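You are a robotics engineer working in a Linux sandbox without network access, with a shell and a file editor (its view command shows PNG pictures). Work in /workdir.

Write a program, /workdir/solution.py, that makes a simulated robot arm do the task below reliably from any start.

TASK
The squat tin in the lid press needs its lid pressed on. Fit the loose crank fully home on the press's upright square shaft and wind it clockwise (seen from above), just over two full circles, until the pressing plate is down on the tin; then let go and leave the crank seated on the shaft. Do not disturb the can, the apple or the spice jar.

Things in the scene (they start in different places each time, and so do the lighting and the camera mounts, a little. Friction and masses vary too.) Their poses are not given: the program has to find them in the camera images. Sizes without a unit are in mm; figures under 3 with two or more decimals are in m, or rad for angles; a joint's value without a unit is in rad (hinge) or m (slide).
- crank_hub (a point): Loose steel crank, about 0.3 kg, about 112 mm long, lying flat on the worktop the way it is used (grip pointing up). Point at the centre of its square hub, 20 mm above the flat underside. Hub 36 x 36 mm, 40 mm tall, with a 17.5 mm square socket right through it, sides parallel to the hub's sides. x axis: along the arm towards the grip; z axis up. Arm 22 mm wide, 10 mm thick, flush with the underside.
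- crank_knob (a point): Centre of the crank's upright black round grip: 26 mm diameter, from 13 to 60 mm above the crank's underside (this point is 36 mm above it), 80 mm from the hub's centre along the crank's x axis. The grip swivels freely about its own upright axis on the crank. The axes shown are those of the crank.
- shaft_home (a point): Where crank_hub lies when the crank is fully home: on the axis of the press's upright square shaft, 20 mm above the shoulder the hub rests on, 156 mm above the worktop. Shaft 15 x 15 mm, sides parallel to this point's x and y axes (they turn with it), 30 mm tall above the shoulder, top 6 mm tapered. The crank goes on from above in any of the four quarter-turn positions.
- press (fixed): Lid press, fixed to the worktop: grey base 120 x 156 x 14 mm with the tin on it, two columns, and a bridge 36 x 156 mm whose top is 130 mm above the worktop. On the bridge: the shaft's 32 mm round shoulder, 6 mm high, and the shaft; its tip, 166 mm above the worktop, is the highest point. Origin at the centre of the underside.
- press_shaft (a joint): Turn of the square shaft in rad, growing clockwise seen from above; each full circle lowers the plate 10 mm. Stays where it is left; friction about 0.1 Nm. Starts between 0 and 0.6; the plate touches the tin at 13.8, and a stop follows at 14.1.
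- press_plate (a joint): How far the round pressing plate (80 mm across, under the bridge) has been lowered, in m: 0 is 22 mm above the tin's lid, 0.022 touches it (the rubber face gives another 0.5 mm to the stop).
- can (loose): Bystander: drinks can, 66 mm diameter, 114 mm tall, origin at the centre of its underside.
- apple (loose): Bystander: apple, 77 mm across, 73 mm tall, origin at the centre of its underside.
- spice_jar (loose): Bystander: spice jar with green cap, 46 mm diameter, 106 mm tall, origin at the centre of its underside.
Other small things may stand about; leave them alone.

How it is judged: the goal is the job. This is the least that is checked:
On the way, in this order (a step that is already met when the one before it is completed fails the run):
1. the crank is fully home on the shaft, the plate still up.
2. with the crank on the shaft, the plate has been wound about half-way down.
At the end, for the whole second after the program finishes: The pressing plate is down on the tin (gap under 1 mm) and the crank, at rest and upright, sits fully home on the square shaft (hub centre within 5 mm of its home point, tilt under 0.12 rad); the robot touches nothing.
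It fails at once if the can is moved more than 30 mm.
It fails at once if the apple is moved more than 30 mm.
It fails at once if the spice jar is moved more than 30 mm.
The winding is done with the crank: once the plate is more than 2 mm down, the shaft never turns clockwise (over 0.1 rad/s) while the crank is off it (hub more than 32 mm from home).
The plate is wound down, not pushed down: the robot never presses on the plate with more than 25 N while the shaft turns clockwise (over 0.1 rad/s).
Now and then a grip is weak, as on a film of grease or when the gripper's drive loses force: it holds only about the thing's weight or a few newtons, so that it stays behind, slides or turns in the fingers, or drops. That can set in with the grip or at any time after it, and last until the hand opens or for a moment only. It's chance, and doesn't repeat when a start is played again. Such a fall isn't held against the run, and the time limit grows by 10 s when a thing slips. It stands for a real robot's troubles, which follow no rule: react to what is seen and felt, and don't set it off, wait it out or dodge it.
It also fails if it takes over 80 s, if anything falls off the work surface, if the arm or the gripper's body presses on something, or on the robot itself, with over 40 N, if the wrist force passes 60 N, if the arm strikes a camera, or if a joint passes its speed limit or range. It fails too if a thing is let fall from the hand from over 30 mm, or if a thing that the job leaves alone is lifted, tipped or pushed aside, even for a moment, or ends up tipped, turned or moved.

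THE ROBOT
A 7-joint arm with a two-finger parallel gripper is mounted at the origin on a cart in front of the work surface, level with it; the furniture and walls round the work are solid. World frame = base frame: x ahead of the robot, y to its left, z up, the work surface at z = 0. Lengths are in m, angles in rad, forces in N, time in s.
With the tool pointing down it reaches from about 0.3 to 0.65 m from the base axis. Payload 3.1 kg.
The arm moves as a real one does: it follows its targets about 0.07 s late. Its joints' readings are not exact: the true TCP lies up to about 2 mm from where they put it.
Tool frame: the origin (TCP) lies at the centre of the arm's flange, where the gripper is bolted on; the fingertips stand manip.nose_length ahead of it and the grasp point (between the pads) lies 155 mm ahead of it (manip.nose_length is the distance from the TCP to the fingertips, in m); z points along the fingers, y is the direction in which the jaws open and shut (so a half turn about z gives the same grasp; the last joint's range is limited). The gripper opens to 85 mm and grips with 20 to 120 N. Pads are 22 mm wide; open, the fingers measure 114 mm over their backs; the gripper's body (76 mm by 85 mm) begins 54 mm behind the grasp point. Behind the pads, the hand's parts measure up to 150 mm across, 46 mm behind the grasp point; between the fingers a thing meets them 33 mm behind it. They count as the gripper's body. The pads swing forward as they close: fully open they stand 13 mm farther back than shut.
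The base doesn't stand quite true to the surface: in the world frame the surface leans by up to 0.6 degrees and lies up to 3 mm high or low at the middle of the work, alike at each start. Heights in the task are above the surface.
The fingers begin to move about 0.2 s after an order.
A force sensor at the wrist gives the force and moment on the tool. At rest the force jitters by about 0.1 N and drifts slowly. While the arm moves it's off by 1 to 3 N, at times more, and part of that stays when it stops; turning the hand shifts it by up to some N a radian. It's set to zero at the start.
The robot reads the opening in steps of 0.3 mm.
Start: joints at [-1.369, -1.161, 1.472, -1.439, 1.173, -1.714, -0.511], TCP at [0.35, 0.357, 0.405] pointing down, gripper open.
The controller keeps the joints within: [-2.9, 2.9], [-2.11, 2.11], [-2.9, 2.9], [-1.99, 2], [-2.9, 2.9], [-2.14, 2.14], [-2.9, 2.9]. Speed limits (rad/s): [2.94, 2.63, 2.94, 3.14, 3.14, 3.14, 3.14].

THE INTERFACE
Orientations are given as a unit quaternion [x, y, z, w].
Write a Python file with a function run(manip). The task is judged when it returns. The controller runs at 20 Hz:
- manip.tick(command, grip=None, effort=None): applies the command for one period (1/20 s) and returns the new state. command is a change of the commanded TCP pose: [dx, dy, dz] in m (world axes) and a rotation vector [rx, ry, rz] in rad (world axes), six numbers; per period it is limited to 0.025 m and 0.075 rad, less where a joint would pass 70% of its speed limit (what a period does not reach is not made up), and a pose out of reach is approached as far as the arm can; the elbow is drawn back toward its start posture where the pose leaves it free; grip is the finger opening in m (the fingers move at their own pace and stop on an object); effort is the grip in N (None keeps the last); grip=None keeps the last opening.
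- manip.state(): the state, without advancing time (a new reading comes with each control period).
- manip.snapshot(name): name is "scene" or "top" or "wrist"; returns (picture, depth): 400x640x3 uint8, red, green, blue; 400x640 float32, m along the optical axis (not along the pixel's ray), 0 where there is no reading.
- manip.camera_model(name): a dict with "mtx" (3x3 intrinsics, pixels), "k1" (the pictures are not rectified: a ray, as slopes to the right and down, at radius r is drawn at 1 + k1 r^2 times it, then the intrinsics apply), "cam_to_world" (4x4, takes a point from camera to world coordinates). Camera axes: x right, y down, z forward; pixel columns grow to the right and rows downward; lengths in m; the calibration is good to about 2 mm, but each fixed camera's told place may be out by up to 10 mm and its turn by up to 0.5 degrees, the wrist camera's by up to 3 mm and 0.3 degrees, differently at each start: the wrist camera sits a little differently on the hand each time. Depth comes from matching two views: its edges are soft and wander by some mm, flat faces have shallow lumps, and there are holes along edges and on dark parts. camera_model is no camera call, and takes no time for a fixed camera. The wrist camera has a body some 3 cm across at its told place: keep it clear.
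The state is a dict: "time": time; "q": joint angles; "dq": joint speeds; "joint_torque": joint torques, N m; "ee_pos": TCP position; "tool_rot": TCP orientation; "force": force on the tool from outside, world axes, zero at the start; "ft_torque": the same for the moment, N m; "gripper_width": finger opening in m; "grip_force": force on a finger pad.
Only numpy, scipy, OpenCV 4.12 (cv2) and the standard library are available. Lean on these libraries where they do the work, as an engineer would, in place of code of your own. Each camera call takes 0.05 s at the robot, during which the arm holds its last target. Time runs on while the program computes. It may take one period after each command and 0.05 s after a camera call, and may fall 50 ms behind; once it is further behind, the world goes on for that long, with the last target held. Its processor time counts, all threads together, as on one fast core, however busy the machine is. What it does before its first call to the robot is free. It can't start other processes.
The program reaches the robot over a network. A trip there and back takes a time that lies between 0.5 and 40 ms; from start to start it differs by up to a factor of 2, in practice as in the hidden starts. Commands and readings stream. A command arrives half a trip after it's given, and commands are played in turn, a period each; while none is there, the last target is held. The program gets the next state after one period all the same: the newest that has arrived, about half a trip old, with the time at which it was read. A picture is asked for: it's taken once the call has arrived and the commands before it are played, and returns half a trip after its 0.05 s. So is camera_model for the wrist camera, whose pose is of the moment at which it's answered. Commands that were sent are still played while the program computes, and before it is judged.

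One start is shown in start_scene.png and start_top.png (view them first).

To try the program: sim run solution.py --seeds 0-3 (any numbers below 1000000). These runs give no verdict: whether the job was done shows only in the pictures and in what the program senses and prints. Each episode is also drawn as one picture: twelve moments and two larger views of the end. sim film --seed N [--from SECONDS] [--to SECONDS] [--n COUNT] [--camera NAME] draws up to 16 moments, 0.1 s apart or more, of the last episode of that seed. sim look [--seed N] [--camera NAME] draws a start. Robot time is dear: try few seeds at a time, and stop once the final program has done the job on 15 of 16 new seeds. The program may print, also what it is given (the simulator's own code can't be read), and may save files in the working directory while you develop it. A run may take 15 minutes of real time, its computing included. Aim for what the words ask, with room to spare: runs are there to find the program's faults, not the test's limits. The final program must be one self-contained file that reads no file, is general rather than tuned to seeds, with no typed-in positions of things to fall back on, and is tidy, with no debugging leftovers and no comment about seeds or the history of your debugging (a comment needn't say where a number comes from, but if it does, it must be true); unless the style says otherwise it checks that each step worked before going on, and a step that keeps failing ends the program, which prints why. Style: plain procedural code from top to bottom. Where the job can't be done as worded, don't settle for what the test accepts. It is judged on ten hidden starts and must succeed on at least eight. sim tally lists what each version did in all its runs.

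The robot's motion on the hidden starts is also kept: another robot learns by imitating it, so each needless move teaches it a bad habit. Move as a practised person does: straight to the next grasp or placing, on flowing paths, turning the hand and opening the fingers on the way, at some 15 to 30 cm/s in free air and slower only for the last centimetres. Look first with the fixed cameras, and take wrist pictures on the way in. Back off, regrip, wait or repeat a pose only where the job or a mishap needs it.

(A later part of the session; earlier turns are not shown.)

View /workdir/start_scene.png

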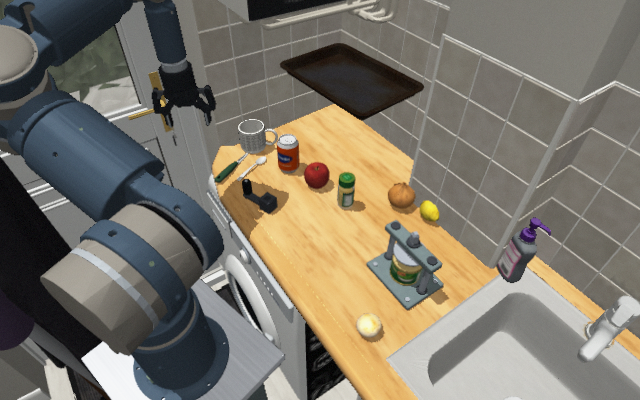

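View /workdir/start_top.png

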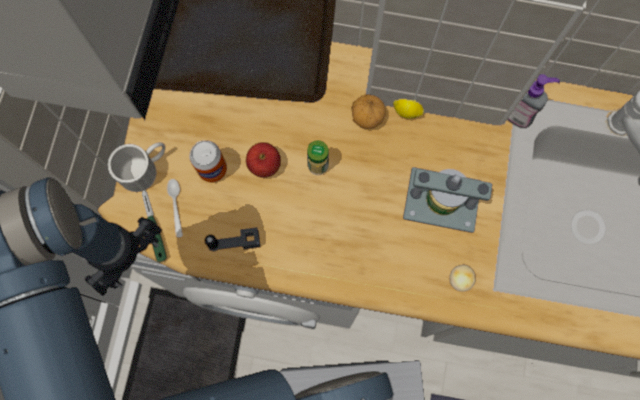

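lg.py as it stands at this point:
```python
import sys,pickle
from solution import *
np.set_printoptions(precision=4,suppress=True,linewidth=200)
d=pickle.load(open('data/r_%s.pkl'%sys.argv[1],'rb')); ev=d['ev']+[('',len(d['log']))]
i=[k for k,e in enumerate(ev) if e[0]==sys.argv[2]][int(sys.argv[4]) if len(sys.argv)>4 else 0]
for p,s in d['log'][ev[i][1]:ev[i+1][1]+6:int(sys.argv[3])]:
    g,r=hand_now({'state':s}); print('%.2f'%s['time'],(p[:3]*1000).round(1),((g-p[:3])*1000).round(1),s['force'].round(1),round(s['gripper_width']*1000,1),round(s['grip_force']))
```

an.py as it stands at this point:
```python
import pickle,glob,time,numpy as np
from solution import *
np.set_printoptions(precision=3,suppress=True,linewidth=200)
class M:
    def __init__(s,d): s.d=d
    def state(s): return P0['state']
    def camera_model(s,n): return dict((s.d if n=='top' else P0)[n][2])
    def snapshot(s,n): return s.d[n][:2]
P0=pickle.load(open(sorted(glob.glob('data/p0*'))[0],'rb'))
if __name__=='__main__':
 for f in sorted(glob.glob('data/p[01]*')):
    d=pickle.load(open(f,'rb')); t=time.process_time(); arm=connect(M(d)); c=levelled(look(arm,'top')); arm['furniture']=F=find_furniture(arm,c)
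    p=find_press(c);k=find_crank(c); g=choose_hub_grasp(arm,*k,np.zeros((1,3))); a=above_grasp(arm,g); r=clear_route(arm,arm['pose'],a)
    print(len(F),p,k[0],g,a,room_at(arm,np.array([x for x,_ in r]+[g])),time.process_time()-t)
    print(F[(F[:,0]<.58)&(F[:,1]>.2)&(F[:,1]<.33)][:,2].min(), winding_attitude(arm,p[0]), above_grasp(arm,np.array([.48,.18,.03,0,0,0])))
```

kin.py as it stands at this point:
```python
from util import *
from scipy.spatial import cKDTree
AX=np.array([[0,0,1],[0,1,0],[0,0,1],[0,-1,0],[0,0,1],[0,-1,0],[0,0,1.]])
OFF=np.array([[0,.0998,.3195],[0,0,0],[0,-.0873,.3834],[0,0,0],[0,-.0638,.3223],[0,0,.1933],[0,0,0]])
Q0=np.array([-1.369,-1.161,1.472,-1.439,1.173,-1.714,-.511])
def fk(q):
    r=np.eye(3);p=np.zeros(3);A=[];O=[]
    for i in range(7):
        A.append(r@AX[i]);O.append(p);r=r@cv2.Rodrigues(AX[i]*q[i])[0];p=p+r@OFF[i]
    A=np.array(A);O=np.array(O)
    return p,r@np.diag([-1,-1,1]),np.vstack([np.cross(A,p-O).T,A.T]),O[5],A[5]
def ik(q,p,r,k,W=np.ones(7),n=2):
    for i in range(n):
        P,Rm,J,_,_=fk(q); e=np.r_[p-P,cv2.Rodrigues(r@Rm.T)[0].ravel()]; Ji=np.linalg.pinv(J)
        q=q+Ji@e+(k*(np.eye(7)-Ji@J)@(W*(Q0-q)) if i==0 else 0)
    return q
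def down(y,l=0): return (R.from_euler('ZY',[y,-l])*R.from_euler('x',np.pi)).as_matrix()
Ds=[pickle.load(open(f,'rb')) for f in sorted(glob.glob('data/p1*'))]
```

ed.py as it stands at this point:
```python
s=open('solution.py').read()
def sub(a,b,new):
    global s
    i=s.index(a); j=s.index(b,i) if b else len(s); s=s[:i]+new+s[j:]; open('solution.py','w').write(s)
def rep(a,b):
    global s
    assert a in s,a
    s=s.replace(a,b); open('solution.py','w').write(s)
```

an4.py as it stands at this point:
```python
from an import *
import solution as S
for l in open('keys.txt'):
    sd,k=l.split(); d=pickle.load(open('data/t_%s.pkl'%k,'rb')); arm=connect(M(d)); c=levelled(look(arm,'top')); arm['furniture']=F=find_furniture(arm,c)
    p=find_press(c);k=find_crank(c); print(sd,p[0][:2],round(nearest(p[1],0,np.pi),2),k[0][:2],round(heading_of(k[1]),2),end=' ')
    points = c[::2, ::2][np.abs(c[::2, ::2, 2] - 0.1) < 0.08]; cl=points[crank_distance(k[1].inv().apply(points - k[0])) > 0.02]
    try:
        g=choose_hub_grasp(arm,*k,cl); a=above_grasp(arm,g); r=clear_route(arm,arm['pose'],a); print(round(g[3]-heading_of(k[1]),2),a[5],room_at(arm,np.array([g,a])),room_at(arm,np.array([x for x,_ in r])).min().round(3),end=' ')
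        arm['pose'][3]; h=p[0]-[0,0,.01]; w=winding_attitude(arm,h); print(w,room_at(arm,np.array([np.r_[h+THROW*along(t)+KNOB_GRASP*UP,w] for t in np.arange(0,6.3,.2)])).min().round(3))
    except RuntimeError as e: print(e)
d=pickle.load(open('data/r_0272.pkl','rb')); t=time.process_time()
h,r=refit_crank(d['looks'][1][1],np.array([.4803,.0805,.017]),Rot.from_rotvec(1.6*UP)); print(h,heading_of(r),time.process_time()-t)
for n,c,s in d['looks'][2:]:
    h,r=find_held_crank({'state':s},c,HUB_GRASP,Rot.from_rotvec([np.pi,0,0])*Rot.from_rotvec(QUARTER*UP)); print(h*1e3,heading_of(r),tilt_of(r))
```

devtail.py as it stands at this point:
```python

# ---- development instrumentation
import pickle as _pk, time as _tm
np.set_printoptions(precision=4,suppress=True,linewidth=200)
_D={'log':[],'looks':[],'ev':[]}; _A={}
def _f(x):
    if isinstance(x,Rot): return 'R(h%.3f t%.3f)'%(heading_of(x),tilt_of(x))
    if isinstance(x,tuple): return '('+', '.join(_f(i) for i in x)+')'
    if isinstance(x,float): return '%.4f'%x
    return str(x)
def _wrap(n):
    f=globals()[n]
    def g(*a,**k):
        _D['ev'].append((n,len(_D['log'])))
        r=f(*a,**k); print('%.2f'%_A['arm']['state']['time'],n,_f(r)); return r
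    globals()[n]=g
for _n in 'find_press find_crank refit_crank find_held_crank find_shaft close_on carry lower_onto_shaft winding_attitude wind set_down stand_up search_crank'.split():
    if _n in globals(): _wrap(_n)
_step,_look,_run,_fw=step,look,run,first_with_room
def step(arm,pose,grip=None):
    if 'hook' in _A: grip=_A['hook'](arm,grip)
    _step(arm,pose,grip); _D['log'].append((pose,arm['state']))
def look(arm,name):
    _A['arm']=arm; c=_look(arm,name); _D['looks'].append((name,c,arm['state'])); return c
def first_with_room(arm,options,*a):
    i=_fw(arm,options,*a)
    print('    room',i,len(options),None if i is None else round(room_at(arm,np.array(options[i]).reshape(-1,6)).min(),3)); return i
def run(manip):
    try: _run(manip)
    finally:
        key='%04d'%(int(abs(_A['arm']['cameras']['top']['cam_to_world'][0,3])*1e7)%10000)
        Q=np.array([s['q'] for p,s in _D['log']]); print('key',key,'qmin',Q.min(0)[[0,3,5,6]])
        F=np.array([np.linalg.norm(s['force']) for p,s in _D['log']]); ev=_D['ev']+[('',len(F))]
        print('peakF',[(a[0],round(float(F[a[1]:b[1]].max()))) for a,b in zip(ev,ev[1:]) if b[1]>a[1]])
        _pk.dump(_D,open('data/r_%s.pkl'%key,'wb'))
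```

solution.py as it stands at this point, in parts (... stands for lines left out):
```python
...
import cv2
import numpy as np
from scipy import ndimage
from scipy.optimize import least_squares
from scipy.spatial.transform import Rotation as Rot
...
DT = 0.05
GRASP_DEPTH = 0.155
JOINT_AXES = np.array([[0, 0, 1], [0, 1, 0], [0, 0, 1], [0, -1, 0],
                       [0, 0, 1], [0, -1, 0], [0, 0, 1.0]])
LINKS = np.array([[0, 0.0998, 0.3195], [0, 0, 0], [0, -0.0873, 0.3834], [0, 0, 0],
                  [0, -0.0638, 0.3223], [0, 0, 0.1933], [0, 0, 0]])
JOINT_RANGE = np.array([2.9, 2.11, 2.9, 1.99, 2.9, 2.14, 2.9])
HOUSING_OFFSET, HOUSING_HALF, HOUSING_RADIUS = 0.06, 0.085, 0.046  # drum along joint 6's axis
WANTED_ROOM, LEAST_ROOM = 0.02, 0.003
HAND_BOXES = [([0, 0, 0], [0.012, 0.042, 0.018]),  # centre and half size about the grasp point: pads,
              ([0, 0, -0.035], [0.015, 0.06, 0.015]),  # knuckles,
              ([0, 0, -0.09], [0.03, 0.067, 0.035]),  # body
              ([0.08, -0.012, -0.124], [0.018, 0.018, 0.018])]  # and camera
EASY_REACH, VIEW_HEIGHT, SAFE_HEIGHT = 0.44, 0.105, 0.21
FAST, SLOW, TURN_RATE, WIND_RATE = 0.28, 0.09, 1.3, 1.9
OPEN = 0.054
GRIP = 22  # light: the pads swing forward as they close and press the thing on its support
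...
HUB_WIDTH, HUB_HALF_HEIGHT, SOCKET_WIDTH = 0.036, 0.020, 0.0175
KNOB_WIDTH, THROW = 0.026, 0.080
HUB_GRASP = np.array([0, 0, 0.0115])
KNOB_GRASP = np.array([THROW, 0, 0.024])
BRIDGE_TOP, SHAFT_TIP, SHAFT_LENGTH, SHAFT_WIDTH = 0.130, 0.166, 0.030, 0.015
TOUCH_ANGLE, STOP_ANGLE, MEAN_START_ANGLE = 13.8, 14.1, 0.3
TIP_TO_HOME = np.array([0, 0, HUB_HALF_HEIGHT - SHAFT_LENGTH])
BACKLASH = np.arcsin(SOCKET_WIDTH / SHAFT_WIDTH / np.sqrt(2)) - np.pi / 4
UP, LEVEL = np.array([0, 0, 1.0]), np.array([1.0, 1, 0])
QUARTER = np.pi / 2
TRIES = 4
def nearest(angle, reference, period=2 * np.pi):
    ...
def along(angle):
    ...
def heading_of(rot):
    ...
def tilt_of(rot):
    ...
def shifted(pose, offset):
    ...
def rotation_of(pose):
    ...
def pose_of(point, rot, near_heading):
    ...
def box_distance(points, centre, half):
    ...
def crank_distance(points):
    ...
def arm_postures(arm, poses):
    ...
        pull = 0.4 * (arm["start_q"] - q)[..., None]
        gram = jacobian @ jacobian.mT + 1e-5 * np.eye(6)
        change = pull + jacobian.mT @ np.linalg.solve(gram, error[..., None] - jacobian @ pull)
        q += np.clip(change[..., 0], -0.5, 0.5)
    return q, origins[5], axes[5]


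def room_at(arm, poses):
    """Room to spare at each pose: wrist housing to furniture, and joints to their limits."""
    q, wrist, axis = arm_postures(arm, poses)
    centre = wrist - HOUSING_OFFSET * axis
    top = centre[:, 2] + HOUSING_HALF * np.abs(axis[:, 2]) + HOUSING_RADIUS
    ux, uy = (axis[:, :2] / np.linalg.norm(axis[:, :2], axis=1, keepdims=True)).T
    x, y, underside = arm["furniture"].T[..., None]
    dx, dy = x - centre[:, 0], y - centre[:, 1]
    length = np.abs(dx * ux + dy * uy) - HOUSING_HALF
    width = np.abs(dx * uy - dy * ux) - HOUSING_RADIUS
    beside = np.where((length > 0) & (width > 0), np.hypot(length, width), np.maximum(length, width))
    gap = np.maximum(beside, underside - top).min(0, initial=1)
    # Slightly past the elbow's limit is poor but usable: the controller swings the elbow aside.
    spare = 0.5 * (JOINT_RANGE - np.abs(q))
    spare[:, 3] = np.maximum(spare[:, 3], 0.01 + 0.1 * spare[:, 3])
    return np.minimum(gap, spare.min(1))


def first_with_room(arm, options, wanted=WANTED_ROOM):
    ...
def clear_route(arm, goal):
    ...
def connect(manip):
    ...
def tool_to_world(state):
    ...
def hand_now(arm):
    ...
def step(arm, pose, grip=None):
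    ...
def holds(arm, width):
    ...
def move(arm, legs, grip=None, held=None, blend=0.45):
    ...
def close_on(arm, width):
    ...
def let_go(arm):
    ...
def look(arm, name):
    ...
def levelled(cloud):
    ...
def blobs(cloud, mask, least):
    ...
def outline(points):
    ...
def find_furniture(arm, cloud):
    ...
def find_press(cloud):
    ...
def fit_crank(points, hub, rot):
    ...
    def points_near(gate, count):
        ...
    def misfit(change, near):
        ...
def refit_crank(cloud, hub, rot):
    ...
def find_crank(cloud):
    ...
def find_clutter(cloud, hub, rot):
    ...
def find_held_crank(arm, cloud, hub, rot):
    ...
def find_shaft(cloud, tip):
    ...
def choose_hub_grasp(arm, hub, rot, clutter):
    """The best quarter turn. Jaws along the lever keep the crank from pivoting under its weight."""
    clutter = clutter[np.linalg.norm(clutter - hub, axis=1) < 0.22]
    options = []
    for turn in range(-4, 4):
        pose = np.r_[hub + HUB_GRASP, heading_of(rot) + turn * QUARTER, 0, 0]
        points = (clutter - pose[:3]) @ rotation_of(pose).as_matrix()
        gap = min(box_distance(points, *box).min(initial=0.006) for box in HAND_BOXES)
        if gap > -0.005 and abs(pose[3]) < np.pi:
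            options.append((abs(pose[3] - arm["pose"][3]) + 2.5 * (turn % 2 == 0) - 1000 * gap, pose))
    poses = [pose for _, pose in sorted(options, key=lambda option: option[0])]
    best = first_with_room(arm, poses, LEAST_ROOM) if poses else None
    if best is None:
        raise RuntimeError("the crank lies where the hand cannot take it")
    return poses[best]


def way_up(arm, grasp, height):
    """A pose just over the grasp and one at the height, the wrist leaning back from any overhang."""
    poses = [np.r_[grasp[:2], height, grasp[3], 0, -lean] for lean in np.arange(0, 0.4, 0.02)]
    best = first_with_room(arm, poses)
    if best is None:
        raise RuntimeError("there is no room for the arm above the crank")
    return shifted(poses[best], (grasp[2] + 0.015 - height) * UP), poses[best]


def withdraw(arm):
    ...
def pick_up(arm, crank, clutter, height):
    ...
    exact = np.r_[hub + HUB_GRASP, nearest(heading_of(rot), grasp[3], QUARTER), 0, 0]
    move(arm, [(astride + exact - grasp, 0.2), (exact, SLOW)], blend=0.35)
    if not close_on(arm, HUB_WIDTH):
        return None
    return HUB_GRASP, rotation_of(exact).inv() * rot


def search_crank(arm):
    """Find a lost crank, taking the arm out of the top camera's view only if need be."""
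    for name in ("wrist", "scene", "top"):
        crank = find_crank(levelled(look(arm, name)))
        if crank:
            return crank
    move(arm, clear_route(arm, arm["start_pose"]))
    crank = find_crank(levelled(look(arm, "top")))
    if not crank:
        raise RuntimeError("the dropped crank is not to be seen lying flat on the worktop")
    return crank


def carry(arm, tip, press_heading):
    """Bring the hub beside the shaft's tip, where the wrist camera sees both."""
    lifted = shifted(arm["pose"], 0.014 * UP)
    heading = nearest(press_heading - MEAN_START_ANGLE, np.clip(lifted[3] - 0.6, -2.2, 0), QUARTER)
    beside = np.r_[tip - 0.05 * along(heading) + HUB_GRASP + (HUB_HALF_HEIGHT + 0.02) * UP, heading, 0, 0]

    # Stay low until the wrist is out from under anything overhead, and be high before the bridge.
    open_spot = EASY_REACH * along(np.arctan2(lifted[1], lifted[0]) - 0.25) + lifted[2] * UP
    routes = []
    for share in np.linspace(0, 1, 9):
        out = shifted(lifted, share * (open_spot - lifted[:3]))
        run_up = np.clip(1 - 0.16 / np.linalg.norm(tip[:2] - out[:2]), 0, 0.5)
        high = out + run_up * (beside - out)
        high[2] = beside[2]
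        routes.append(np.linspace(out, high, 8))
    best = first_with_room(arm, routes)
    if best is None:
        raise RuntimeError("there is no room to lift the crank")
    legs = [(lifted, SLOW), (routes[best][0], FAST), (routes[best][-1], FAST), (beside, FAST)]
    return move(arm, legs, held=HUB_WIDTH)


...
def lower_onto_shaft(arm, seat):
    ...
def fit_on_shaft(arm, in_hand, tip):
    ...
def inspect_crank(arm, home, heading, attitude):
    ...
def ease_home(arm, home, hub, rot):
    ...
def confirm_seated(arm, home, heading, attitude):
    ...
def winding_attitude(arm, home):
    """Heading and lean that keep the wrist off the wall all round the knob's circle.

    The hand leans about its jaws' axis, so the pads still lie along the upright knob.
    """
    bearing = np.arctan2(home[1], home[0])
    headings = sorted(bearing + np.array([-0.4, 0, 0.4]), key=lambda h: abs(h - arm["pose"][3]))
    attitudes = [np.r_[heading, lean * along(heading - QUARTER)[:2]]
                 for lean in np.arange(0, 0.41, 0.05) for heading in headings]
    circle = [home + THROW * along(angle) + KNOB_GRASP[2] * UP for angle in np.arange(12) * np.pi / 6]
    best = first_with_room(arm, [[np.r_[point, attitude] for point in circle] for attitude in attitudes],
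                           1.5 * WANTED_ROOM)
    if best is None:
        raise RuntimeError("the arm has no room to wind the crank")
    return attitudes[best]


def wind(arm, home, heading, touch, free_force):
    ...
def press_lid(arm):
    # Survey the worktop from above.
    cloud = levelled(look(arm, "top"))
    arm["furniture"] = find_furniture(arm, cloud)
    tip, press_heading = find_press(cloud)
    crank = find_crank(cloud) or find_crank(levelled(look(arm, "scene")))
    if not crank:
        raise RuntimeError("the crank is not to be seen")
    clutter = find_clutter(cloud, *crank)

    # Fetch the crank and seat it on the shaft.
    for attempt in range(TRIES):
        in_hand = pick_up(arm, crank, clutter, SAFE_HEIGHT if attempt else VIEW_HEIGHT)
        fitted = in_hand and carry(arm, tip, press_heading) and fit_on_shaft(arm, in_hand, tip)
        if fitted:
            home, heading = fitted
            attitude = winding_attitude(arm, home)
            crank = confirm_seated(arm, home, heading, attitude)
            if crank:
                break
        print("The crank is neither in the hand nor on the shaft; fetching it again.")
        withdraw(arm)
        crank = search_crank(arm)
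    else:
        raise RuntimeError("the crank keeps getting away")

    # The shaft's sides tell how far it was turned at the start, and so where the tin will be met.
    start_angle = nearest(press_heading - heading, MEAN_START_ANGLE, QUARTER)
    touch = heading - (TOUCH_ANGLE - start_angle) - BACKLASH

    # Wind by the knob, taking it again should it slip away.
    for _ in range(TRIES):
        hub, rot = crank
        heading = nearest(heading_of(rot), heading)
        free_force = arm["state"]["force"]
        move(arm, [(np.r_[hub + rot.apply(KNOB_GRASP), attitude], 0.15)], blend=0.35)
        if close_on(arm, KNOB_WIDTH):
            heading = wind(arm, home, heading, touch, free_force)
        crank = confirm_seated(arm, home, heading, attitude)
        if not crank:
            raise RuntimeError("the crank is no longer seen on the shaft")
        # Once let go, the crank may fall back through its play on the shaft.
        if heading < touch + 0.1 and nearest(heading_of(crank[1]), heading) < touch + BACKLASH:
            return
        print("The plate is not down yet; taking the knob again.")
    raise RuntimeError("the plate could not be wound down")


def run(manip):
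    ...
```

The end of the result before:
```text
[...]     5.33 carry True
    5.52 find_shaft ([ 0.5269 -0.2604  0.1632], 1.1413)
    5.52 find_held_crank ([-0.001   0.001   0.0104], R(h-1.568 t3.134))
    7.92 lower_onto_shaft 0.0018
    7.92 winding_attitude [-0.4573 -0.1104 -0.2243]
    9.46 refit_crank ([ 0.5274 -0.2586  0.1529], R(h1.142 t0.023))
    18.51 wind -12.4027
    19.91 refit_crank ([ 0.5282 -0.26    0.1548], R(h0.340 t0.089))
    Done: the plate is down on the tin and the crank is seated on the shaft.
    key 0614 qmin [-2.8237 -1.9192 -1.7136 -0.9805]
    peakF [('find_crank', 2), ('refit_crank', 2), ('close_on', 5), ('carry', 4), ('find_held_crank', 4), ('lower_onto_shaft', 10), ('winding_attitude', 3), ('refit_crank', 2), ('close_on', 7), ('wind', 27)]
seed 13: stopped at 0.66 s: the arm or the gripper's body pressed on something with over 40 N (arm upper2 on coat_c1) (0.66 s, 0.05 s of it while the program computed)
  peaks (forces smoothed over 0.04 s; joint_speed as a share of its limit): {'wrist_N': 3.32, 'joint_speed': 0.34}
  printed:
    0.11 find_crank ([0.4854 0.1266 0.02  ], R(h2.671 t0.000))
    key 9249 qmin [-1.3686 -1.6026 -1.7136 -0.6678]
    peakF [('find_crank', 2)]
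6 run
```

```bash
cd /workdir; python3 lg.py 0811 carry 1; python3 lg.py 9249 find_crank 1; python3 lg.py 4438 refit_crank 1; cat > an6.py <<'E'
from an import *
import kin
for k in ('9249','0272','4438','4337'):
    d=pickle.load(open('data/r_%s.pkl'%k,'rb')); print(k)
    for p,s in d['log'][:40:3]:
        q=s['q']; r=np.eye(3);P=np.zeros(3)
        for i in range(3): r=r@cv2.Rodrigues(kin.AX[i]*q[i])[0];P=P+r@kin.OFF[i]
        print('  ',s['ee_pos'],'elbow',P,q[:4])
d=pickle.load(open('data/r_9249.pkl','rb'))
D=kin.Ds[1]
X=np.vstack([kin.cloud(*D[k][1:])[D[k][1]>0] for k in ('s45top','s45scene','top')]+[kin.cloud(*P0['wrist'][1:])[P0['wrist'][1]>0]]); X=X[(X[:,2]>.15)&(X[:,2]<.65)&(X[:,0]>-.3)&(X[:,0]<.7)&(X[:,1]>-.1)&(X[:,1]<.9)]
im=np.zeros((1001,1001,3),np.uint8); col=cv2.applyColorMap(np.uint8(np.clip((X[:,2]-.15)/.5,0,1)*255)[:,None],cv2.COLORMAP_TURBO)[:,0]
im[((.7-X[:,0])*1000).astype(int),((.9-X[:,1])*1000).astype(int)]=col; im=cv2.dilate(im,np.ones((2,2))); im[::100]=128; im[:,::100]=128; cv2.imwrite('m.png',im)
for f in glob.glob('data/t_*'):
    arm=connect(M(pickle.load(open(f,'rb')))); F=find_furniture(arm,levelled(look(arm,'top'))); F=F[(F[:,2]>.42)&(F[:,0]<.6)&(F[:,1]>.2)&(F[:,1]<.4)]; print(f[-8:-4],F.min(0),end='; ')
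E
python3 an6.py
```

View /workdir/m.png

```text
3.09 [477.8 174.7  29.3] [-0.6 -2.2 -0.6] [ 0.2  0.1 -3.2] 35.7 22
3.14 [477.8 174.7  29.7] [-0.4 -2.5 -0.6] [-0.4  0.3 -2.9] 35.7 22
3.19 [477.8 174.7  30.7] [-0.3 -2.7 -1.2] [-0.2 -0.2 -3.3] 35.7 22
3.24 [477.8 174.5  32.6] [-0.3 -2.7 -2.6] [-0.3 -0.1 -3.6] 35.7 22
3.29 [477.8 173.7  35.7] [-0.3 -1.7 -4.9] [-0.5  0.1 -3.9] 35.7 22
3.34 [477.6 171.8  40.4] [-0.2  0.5 -8.1] [-0.3  0.5 -3.6] 35.7 22
3.39 [477.2 168.1  46.6] [  0.    4.2 -12.3] [-0.3  0.7 -4. ] 35.7 22
3.44 [476.7 162.5  54.3] [  0.1   8.5 -16.4] [-0.2  0.5 -4.8] 35.7 22
3.49 [476.1 155.1  63. ] [  0.1  13.6 -19.2] [-0.7  0.2 -4.3] 35.7 22
3.54 [475.3 146.5  72.5] [  0.5  18.6 -20.6] [-0.3  1.8 -3.7] 35.7 22
3.59 [474.4 137.   82.4] [  1.   21.8 -20.9] [ 0.5  2.2 -4.4] 35.7 22
0.21 [349.6 357.  249.2] [0.1 0.2 0.1] [-0.1  0.2 -0.1] 85.4 0
0.26 [349.1 356.1 248.6] [0.6 1.1 0.7] [ 0.1  0.  -0.1] 85.4 0
0.31 [347.9 353.7 247.1] [1.8 3.5 2.2] [ 0.1  0.  -0.2] 85.4 0
0.36 [345.9 349.2 244.4] [3.5 7.3 4.7] [0.5 0.5 0.1] 85.4 0
0.41 [343.1 342.6 240.2] [ 5.4 11.9  7.6] [0.3 0.7 0.5] 84.8 0
0.46 [340.  333.8 234.7] [ 7.3 16.8 11. ] [0.5 1.  0.5] 78.9 0
0.51 [337.  323.4 228.2] [ 8.  21.5 14.4] [0.7 1.5 0.6] 72.0 0
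0.56 [334.8 312.1 221.1] [ 7.2 24.8 17.1] [1.3 1.2 0.2] 65.1 0
0.61 [333.8 300.5 213.8] [ 5.  26.6 18.5] [ 0.2  0.2 -0. ] 57.9 0
2.17 [420.3  34.8 104.6] [-0.6  0.7 -0.3] [0.1 0.  0. ] 54.1 0
2.22 [420.4  35.1 103. ] [-0.8  0.7  1.3] [-0.2 -0.   0.2] 54.1 0
2.27 [420.7  35.7  99.4] [-0.9  0.5  5. ] [0.1 0.1 0.6] 54.1 0
2.32 [421.1  36.7  93.2] [-0.4 -0.1 10.4] [-0.2 -0.4  0.7] 54.1 0
2.37 [421.7  38.   84.9] [ 0.7 -0.8 16.8] [-0.3  0.3  1.5] 54.1 0
2.42 [422.4  39.5  75.5] [ 1.6 -1.  22.5] [ 0.5 -0.1  1.3] 54.1 0
2.47 [423.   41.1  65.8] [ 1.3 -0.7 25.4] [-0.4  0.5  1.5] 54.1 0
2.52 [423.6  42.5  56.8] [ 1.2 -0.5 25.2] [-0.1  0.1  0.3] 54.1 0
2.57 [424.1  43.5  48.8] [ 0.8 -0.  22.8] [-0.1  0.2 -0. ] 54.1 0
2.62 [424.4  44.1  42.3] [ 0.3  0.5 19.3] [-0.2  0.4 -0.2] 54.1 0
2.67 [424.5  44.4  37.4] [ 0.1  0.9 15.3] [ 0.   0.6 -0.8] 54.1 0
2.72 [424.5  44.5  33.9] [ 0.1  1.2 11.4] [ 0.3  0.8 -0. ] 54.1 0
2.77 [424.5  44.5  31.7] [0.1 1.  7.9] [ 0.1  0.8 -0.6] 54.1 0
2.82 [424.5  44.5  30.6] [0.4 0.4 5. ] [ 0.3  0.9 -0.1] 54.1 0
2.87 [424.5  44.5  30.2] [ 0.6 -0.4  2.8] [ 0.4  0.3 -0.3] 54.1 0
2.92 [424.5  44.5  30.1] [ 0.9 -1.   1.5] [ 0.3  0.2 -0.1] 54.1 0
2.97 [424.5  44.5  30.1] [ 1.1 -1.3  0.9] [-0.  -0.   0.1] 54.1 0
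3.02 [424.5  44.5  30.1] [ 1.3 -1.2  0.7] [-0.1  0.1  0.2] 54.1 0
3.07 [424.5  44.5  30.1] [ 1.5 -1.   0.6] [ 0.4 -0.2  0.1] 54.1 0
3.12 [424.5  44.5  30.1] [ 1.1 -0.3  0.6] [0.2 0.1 0.4] 54.1 0
3.17 [424.5  44.5  30.1] [0.7 0.5 0.5] [0.1 0.3 0.1] 53.5 0
3.22 [424.5  44.5  30.1] [0.4 0.9 0.4] [-0.4 -0.2  0.3] 47.0 0
9249
   [0.3497 0.3573 0.4043] elbow [0.0257 0.329  0.5518] [-1.3686 -1.1613  1.4722 -1.4389]
   [0.3496 0.3567 0.404 ] elbow [0.0256 0.329  0.5518] [-1.3684 -1.1614  1.4722 -1.4412]
   [0.3449 0.3436 0.3976] elbow [0.0187 0.3293 0.5518] [-1.3497 -1.1613  1.4637 -1.5083]
0272
   [0.3497 0.3573 0.4044] elbow [0.0257 0.329  0.5518] [-1.3686 -1.1613  1.4722 -1.4388]
   [0.3496 0.3566 0.404 ] elbow [0.0257 0.329  0.5518] [-1.3686 -1.1613  1.4722 -1.4415]
   [0.3469 0.34   0.3986] elbow [0.022  0.3292 0.5514] [-1.3606 -1.1623  1.4608 -1.5051]
   [0.341  0.3069 0.3829] elbow [0.0161 0.3329 0.5458] [-1.3508 -1.1793  1.44   -1.6341]
   [0.3384 0.2732 0.3634] elbow [0.018  0.3379 0.5379] [-1.3609 -1.2035  1.4354 -1.7512]
   [0.3475 0.2376 0.3465] elbow [0.0354 0.3406 0.5319] [-1.412  -1.222   1.4449 -1.8311]
   [0.3637 0.2038 0.3285] elbow [0.065  0.34   0.5273] [-1.4914 -1.2369  1.479  -1.8751]
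   [0.3853 0.172  0.312 ] elbow [0.1011 0.3351 0.5225] [-1.5876 -1.252   1.5206 -1.8848]
   [0.4093 0.1407 0.2963] elbow [0.14   0.3255 0.5169] [-1.6926 -1.2687  1.5657 -1.8703]
   [0.4383 0.114  0.2828] elbow [0.1786 0.3114 0.5101] [-1.8002 -1.2883  1.609  -1.8193]
   [0.4651 0.0912 0.2713] elbow [0.2116 0.2959 0.5027] [-1.8954 -1.3095  1.6437 -1.7567]
   [0.478  0.0804 0.2656] elbow [0.2267 0.2879 0.4978] [-1.9405 -1.3232  1.6569 -1.7227]
   [0.4801 0.0806 0.2627] elbow [0.2285 0.2889 0.494 ] [-1.9441 -1.3341  1.6575 -1.7168]
   [0.4807 0.0817 0.261 ] elbow [0.2288 0.2895 0.4925] [-1.9442 -1.3383  1.6585 -1.7163]
4438
   [0.3497 0.3573 0.4044] elbow [0.0257 0.329  0.5518] [-1.3686 -1.1613  1.4722 -1.4388]
   [0.3497 0.3571 0.4043] elbow [0.0256 0.329  0.5518] [-1.3685 -1.1613  1.4722 -1.4396]
   [0.3513 0.3453 0.3986] elbow [0.0259 0.329  0.5518] [-1.3692 -1.1614  1.4722 -1.482 ]
   [0.3581 0.3125 0.3861] elbow [0.0312 0.3285 0.5518] [-1.3855 -1.1613  1.4722 -1.577 ]
   [0.3668 0.2738 0.3707] elbow [0.0429 0.3275 0.5517] [-1.4189 -1.1619  1.4809 -1.6736]
   [0.3752 0.2357 0.3536] elbow [0.0595 0.3261 0.5508] [-1.4643 -1.1653  1.5019 -1.755 ]
   [0.3835 0.1979 0.3368] elbow [0.0804 0.3228 0.5502] [-1.5215 -1.1676  1.529  -1.8235]
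   [0.3919 0.1607 0.3199] elbow [0.1054 0.3168 0.5496] [-1.5907 -1.1697  1.563  -1.8786]
   [0.4004 0.1235 0.303 ] elbow [0.1341 0.3081 0.5479] [-1.6714 -1.1747  1.6014 -1.9196]
   [0.4089 0.0863 0.2863] elbow [0.1655 0.2964 0.5443] [-1.7624 -1.1853  1.642  -1.9461]
   [0.4162 0.0528 0.2713] elbow [0.1951 0.283  0.5392] [-1.8509 -1.2003  1.6791 -1.9574]
   [0.4197 0.0365 0.2639] elbow [0.2101 0.2762 0.5348] [-1.8967 -1.2134  1.6947 -1.9584]
   [0.42   0.0357 0.2593] elbow [0.213  0.2795 0.5274] [-1.9017 -1.2355  1.6949 -1.9584]
   [0.4205 0.0361 0.2586] elbow [0.2137 0.2801 0.5258] [-1.904  -1.2404  1.6922 -1.9584]
4337
   [0.3497 0.3573 0.4044] elbow [0.0257 0.329  0.5518] [-1.3686 -1.1613  1.4722 -1.4388]
   [0.3497 0.3572 0.4043] elbow [0.0257 0.329  0.5518] [-1.3686 -1.1613  1.4722 -1.4393]
   [0.3541 0.3474 0.3989] elbow [0.0266 0.3301 0.5499] [-1.3736 -1.1673  1.4669 -1.4754]
   [0.3672 0.3216 0.3807] elbow [0.033  0.3374 0.5377] [-1.4005 -1.2047  1.4546 -1.5575]
   [0.3826 0.292  0.3576] elbow [0.0448 0.3459 0.5215] [-1.4404 -1.2533  1.4515 -1.6419]
   [0.3984 0.2625 0.3373] elbow [0.06   0.3521 0.5064] [-1.4864 -1.2976  1.4519 -1.7148]
   [0.4139 0.2335 0.3154] elbow [0.0792 0.356  0.492 ] [-1.5382 -1.3391  1.4666 -1.778 ]
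   [0.4294 0.2046 0.2926] elbow [0.1016 0.3573 0.4782] [-1.5951 -1.3786  1.492  -1.8311]
   [0.4431 0.1782 0.2719] elbow [0.1242 0.3562 0.4659] [-1.6505 -1.4129  1.5208 -1.8702]
   [0.45   0.1647 0.2609] elbow [0.1365 0.3548 0.4591] [-1.6803 -1.4316  1.5381 -1.8854]
   [0.4511 0.1638 0.2588] elbow [0.1379 0.355  0.4575] [-1.6832 -1.436   1.5411 -1.886 ]
   [0.451  0.1637 0.2565] elbow [0.1383 0.3554 0.4563] [-1.6832 -1.4392  1.5453 -1.8887]
   [0.4483 0.1598 0.2409] elbow [0.1409 0.3581 0.4481] [-1.683  -1.4616  1.5719 -1.9189]
   [0.4416 0.1559 0.2122] elbow [0.1441 0.3639 0.4303] [-1.6783 -1.5088  1.6219 -1.961 ]
4337 [0.528 0.264 0.472]; 7726 [0.528 0.264 0.464]; 3192 [0.52  0.256 0.464]; 5281 [0.512 0.256 0.464]; 2884 [0.52  0.256 0.472]; 9128 [0.512 0.256 0.472]; 1231 [0.512 0.264 0.472]; 9249 [0.528 0.264 0.464]; 7956 [0.52  0.256 0.464]; 4438 [0.52  0.248 0.48 ]; 6465 [0.512 0.248 0.472]; 0811 [0.52  0.272 0.472]; 0614 [0.52  0.248 0.456]; 8411 [0.52  0.264 0.424]; 1893 [0.528 0.256 0.448]; 8826 [0.52  0.264 0.48 ]; 2402 [0.52  0.256 0.448]; 7562 [0.52  0.256 0.48 ];
```

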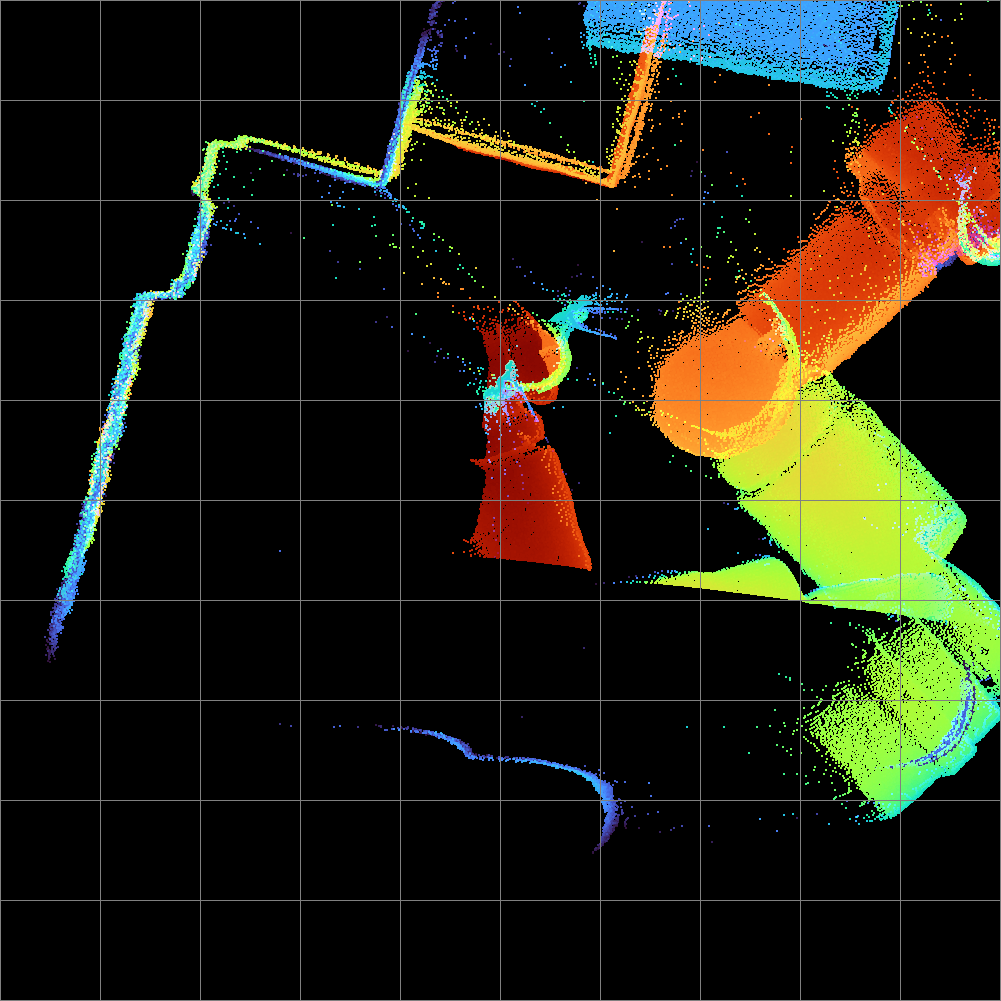

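```bash
cd /workdir; python3 - <<'E'
from ed import *
sub("def room_at","# -----",'''def room_at(arm, poses, duck=False):
    """Room to spare at each pose: wrist housing to furniture, and joints to their limits.

    The housing has to stay beside the furniture, unless it may duck under it.
    """
    q, wrist, axis = arm_postures(arm, poses)
    centre = wrist - HOUSING_OFFSET * axis
    ux, uy = (axis[:, :2] / np.linalg.norm(axis[:, :2], axis=1, keepdims=True)).T
    x, y, underside = (arm["furniture"] + arm["survey_error"] * LEVEL).T[..., None]
    dx, dy = x - centre[:, 0], y - centre[:, 1]
    length = np.abs(dx * ux + dy * uy) - HOUSING_HALF
    width = np.abs(dx * uy - dy * ux) - HOUSING_RADIUS
    gap = np.where((length > 0) & (width > 0), np.hypot(length, width), np.maximum(length, width))
    if duck:
        gap = np.maximum(gap, underside - centre[:, 2] - HOUSING_RADIUS)

    # Slightly past the elbow's limit is poor but usable: the controller swings the elbow aside.
    spare = 0.5 * (JOINT_RANGE - np.abs(q))
    spare[:, 3] = np.maximum(spare[:, 3], 0.01 + 0.1 * spare[:, 3])
    return np.minimum(gap.min(0, initial=1), spare.min(1))


def first_with_room(arm, options, wanted=WANTED_ROOM, duck=False):
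    """Index of the first set of poses with the wanted room, else of the roomiest, else None."""
    options = np.array(options)
    room = room_at(arm, options.reshape(-1, 6), duck).reshape(len(options), -1).min(1)
    best = int(np.argmax(np.minimum(room, wanted)))
    return best if room[best] >= LEAST_ROOM else None


def clear_route(arm, goals):
    """Legs to the first goal within reach, curving no more than the furniture demands.

    A route never draws back behind either of its ends, as no camera sees behind the elbow.
    """
    start, shares, routes = arm["pose"], np.linspace(0, 1, 13)[1:], []
    for goal in goals:
        for bend in (1, 1.5, 2.2, 3.2):
            route = start + np.outer(shares, goal - start)
            late = shares ** bend if goal[0] > start[0] else 1 - (1 - shares) ** bend
            route[:, 0] = start[0] + late * (goal[0] - start[0])
            routes.append(route)
    best = first_with_room(arm, routes)
    if best is None:
        raise RuntimeError("the arm has no clear route past the furniture")
    return [(pose, FAST) for pose in routes[best]]


''')
rep("WANTED_ROOM, LEAST_ROOM = 0.02,","WANTED_ROOM, LEAST_ROOM = 0.025,")
rep("""for attitude in attitudes],
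                           1.5 * WANTED_ROOM)""","for attitude in attitudes])")
rep("poses, LEAST_ROOM) if","poses, LEAST_ROOM, duck=True) if")
sub("def way_up","def search_crank",'''def poses_over(grasp, height):
    """Poses over the grasp, the wrist leaning ever farther back from whatever hangs above it."""
    return [np.r_[grasp[:2], height, grasp[3], 0, -lean] for lean in np.arange(0, 0.35, 0.03)]


def astride(grasp, above):
    """The pose just over the grasp at which the hand is low enough to lean or to straighten."""
    return shifted(np.r_[grasp[:4], above[4:]], 0.015 * UP)


def withdraw(arm):
    """Open the hand and, if it is low, raise it to where the wrist camera has a view."""
    let_go(arm)
    if arm["pose"][2] < VIEW_HEIGHT - 0.015:
        poses = poses_over(arm["pose"], VIEW_HEIGHT)
        best = first_with_room(arm, poses)
        if best is None:
            raise RuntimeError("there is no room to raise the arm")
        move(arm, [(astride(arm["pose"], poses[best]), SLOW), (poses[best], FAST)])


def pick_up(arm, crank, clutter, height):
    """Come in over the crank at the height and grip its hub. Returns its pose in the hand, or None."""
    grasp = choose_hub_grasp(arm, *crank, clutter)
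    move(arm, clear_route(arm, poses_over(grasp, height)), OPEN)
    crank = refit_crank(look(arm, "wrist"), *crank)
    if not crank or tilt_of(crank[1]) > 0.2:
        return None
    hub, rot = crank
    grasp = np.r_[hub + HUB_GRASP, nearest(heading_of(rot), grasp[3], QUARTER), 0, 0]
    move(arm, [(astride(grasp, arm["pose"]), 0.2), (grasp, SLOW)], blend=0.35)
    if not close_on(arm, HUB_WIDTH):
        return None
    return HUB_GRASP, rotation_of(grasp).inv() * rot


''')
rep('clear_route(arm, arm["start_pose"])','clear_route(arm, [arm["start_pose"]])')
rep('''    arm["furniture"] = find_furniture(arm, cloud)''','''    arm["furniture"], arm["survey_error"] = find_furniture(arm, cloud), np.zeros(3)''')
rep('levelled(look(arm, "scene")))\n    if not crank:\n        raise RuntimeError("the crank is not to','levelled(look(arm, "top")))\n    if not crank:\n        raise RuntimeError("the crank is not to')
rep('''        fitted = in_hand''','''        if in_hand and not attempt:
            arm["survey_error"] = arm["pose"][:3] - crank[0]
        fitted = in_hand''')
rep('''        routes.append(np.linspace(out, high, 8))''','''        if run_up > 0 or not routes:
            routes.append(np.linspace(out, high, 8))''')
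E
sed -i 's/def first_with_room(arm,options,\*a):/def first_with_room(arm,options,*a,**k):/; s/_fw(arm,options,\*a)/_fw(arm,options,*a,**k)/; s/reshape(-1,6)).min/reshape(-1,6),**k).min/' devtail.py
cat > an4.py <<'E'
from an import *
import solution as S
class M2(M):
    def tick(s,*a): return dict(P0['state'],gripper_width=.036)
for l in open('keys.txt'):
    sd,k=l.split(); d=pickle.load(open('data/t_%s.pkl'%k,'rb')); arm=connect(M2(d)); c=levelled(look(arm,'top')); arm['furniture']=F=find_furniture(arm,c); arm['survey_error']=np.zeros(3)
    p=find_press(c);k=find_crank(c); print(sd,k[0][:2],end=' ')
    path=[]; S.step=lambda arm,pose,grip=None:(path.append(pose),step(arm,pose))
    t=time.process_time(); g=choose_hub_grasp(arm,*k,find_clutter(c,*k)); r=clear_route(arm,poses_over(g,VIEW_HEIGHT)); print('%.2f'%(time.process_time()-t),'lean %.2f'%r[-1][0][5],end=' ')
    for f in (lambda:move(arm,r),lambda:move(arm,[(astride(g,arm['pose']),.2),(g,SLOW)],blend=.35),lambda:carry(arm,*p)):
        path.clear(); f(); P=np.array(path); ro=room_at(arm,P); q,w,ax=arm_postures(arm,P); top=w[:,2]-.145*ax[:,2]+.046
        print('| room %.3f top %.3f q1 %.2f q4 %.2f'%(ro[top>.445].min(initial=1),top[ro<.007].max(initial=0),q[:,0].max(),q[:,3].min()),end=' ')
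    print()
E
python3 an4.py
```

```text
7 [0.476 0.032] 0.04 lean 0.00 | room 0.027 top 0.000 q1 -1.37 q4 -1.89 | room 0.036 top 0.000 q1 -2.00 q4 -1.81 | room 0.017 top 0.000 q1 -2.02 q4 -1.81 
9 [0.488 0.162] 0.04 lean -0.27 | room 0.030 top 0.000 q1 -1.37 q4 -1.92 | room 0.016 top 0.441 q1 -1.67 q4 -1.96 | room 0.016 top 0.438 q1 -1.85 q4 -1.90 
10 [0.427 0.138] 0.04 lean -0.06 | room 0.026 top 0.000 q1 -1.36 q4 -1.92 | room 0.018 top 0.000 q1 -1.70 q4 -1.95 | room 0.024 top 0.000 q1 -1.75 q4 -1.90 
11 [0.464 0.04 ] 0.05 lean 0.00 | room 0.024 top 0.000 q1 -1.36 q4 -1.91 | room 0.040 top 0.000 q1 -1.95 q4 -1.85 | room 0.028 top 0.000 q1 -1.99 q4 -1.85 
13 [0.484 0.127] 0.04 lean -0.18 | room 0.026 top 0.000 q1 -1.36 q4 -1.90 | room 0.030 top 0.000 q1 -1.73 q4 -1.92 | room 0.014 top 0.000 q1 -1.87 q4 -1.75 
15 [0.426 0.141] 0.04 lean -0.06 | room 0.025 top 0.000 q1 -1.36 q4 -1.92 | room 0.019 top 0.000 q1 -1.69 q4 -1.95 | room 0.024 top 0.000 q1 -1.74 q4 -1.90 
17 [0.434 0.1  ] 0.04 lean 0.00 | room 0.026 top 0.000 q1 -1.36 q4 -1.93 | room 0.039 top 0.000 q1 -1.79 q4 -1.92 | room 0.029 top 0.000 q1 -1.82 q4 -1.92 
20 [0.422 0.035] 0.04 lean 0.00 | room 0.015 top 0.000 q1 -1.37 q4 -1.96 | room 0.010 top 0.000 q1 -1.89 q4 -2.00 | room 0.018 top 0.000 q1 -1.93 q4 -2.00 
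22 [0.473 0.153] 0.04 lean -0.24 | room 0.018 top 0.000 q1 -1.37 q4 -1.95 | room 0.011 top 0.443 q1 -1.67 q4 -1.98 | room 0.026 top 0.439 q1 -1.83 q4 -1.86 
28 [0.437 0.176] 0.04 lean -0.15 | room 0.026 top 0.000 q1 -1.37 q4 -1.94 | room 0.011 top 0.438 q1 -1.59 q4 -1.97 | room 0.016 top 0.439 q1 -1.71 q4 -1.86 
29 [0.415 0.092] 0.04 lean 0.00 | room 0.025 top 0.000 q1 -1.37 q4 -1.93 | room 0.011 top 0.000 q1 -1.81 q4 -1.98 | room 0.025 top 0.000 q1 -1.82 q4 -1.98 
31 [0.433 0.041] 0.04 lean 0.00 | room 0.030 top 0.000 q1 -1.37 q4 -1.93 | room 0.017 top 0.000 q1 -1.89 q4 -1.96 | room 0.022 top 0.000 q1 -1.93 q4 -1.97 
32 [0.478 0.194] 0.04 lean -0.21 | room 0.030 top 0.000 q1 -1.37 q4 -1.86 | room 0.016 top 0.439 q1 -1.61 q4 -1.88 | room 0.021 top 0.441 q1 -1.77 q4 -1.82 
35 [0.417 0.101] 0.04 lean 0.00 | room 0.025 top 0.000 q1 -1.37 q4 -1.94 | room 0.011 top 0.000 q1 -1.75 q4 -1.98 | room 0.023 top 0.000 q1 -1.79 q4 -1.98 
42 [0.48  0.138] 0.04 lean -0.21 | room 0.022 top 0.000 q1 -1.35 q4 -1.93 | room 0.020 top 0.435 q1 -1.72 q4 -1.94 | room 0.025 top 0.436 q1 -1.86 q4 -1.85 
46 [0.43  0.119] 0.04 lean -0.03 | room 0.025 top 0.000 q1 -1.36 q4 -1.93 | room 0.027 top 0.000 q1 -1.75 q4 -1.94 | room 0.032 top 0.000 q1 -1.79 q4 -1.92 
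51 [0.428 0.157] 0.04 lean -0.09 | room 0.024 top 0.000 q1 -1.37 q4 -1.93 | room 0.017 top 0.427 q1 -1.65 q4 -1.96 | room 0.025 top 0.431 q1 -1.72 q4 -1.89 
54 [0.455 0.122] 0.03 lean -0.06 | room 0.023 top 0.000 q1 -1.35 q4 -1.93 | room 0.028 top 0.000 q1 -1.75 q4 -1.89 | room 0.035 top 0.000 q1 -1.82 q4 -1.85
```

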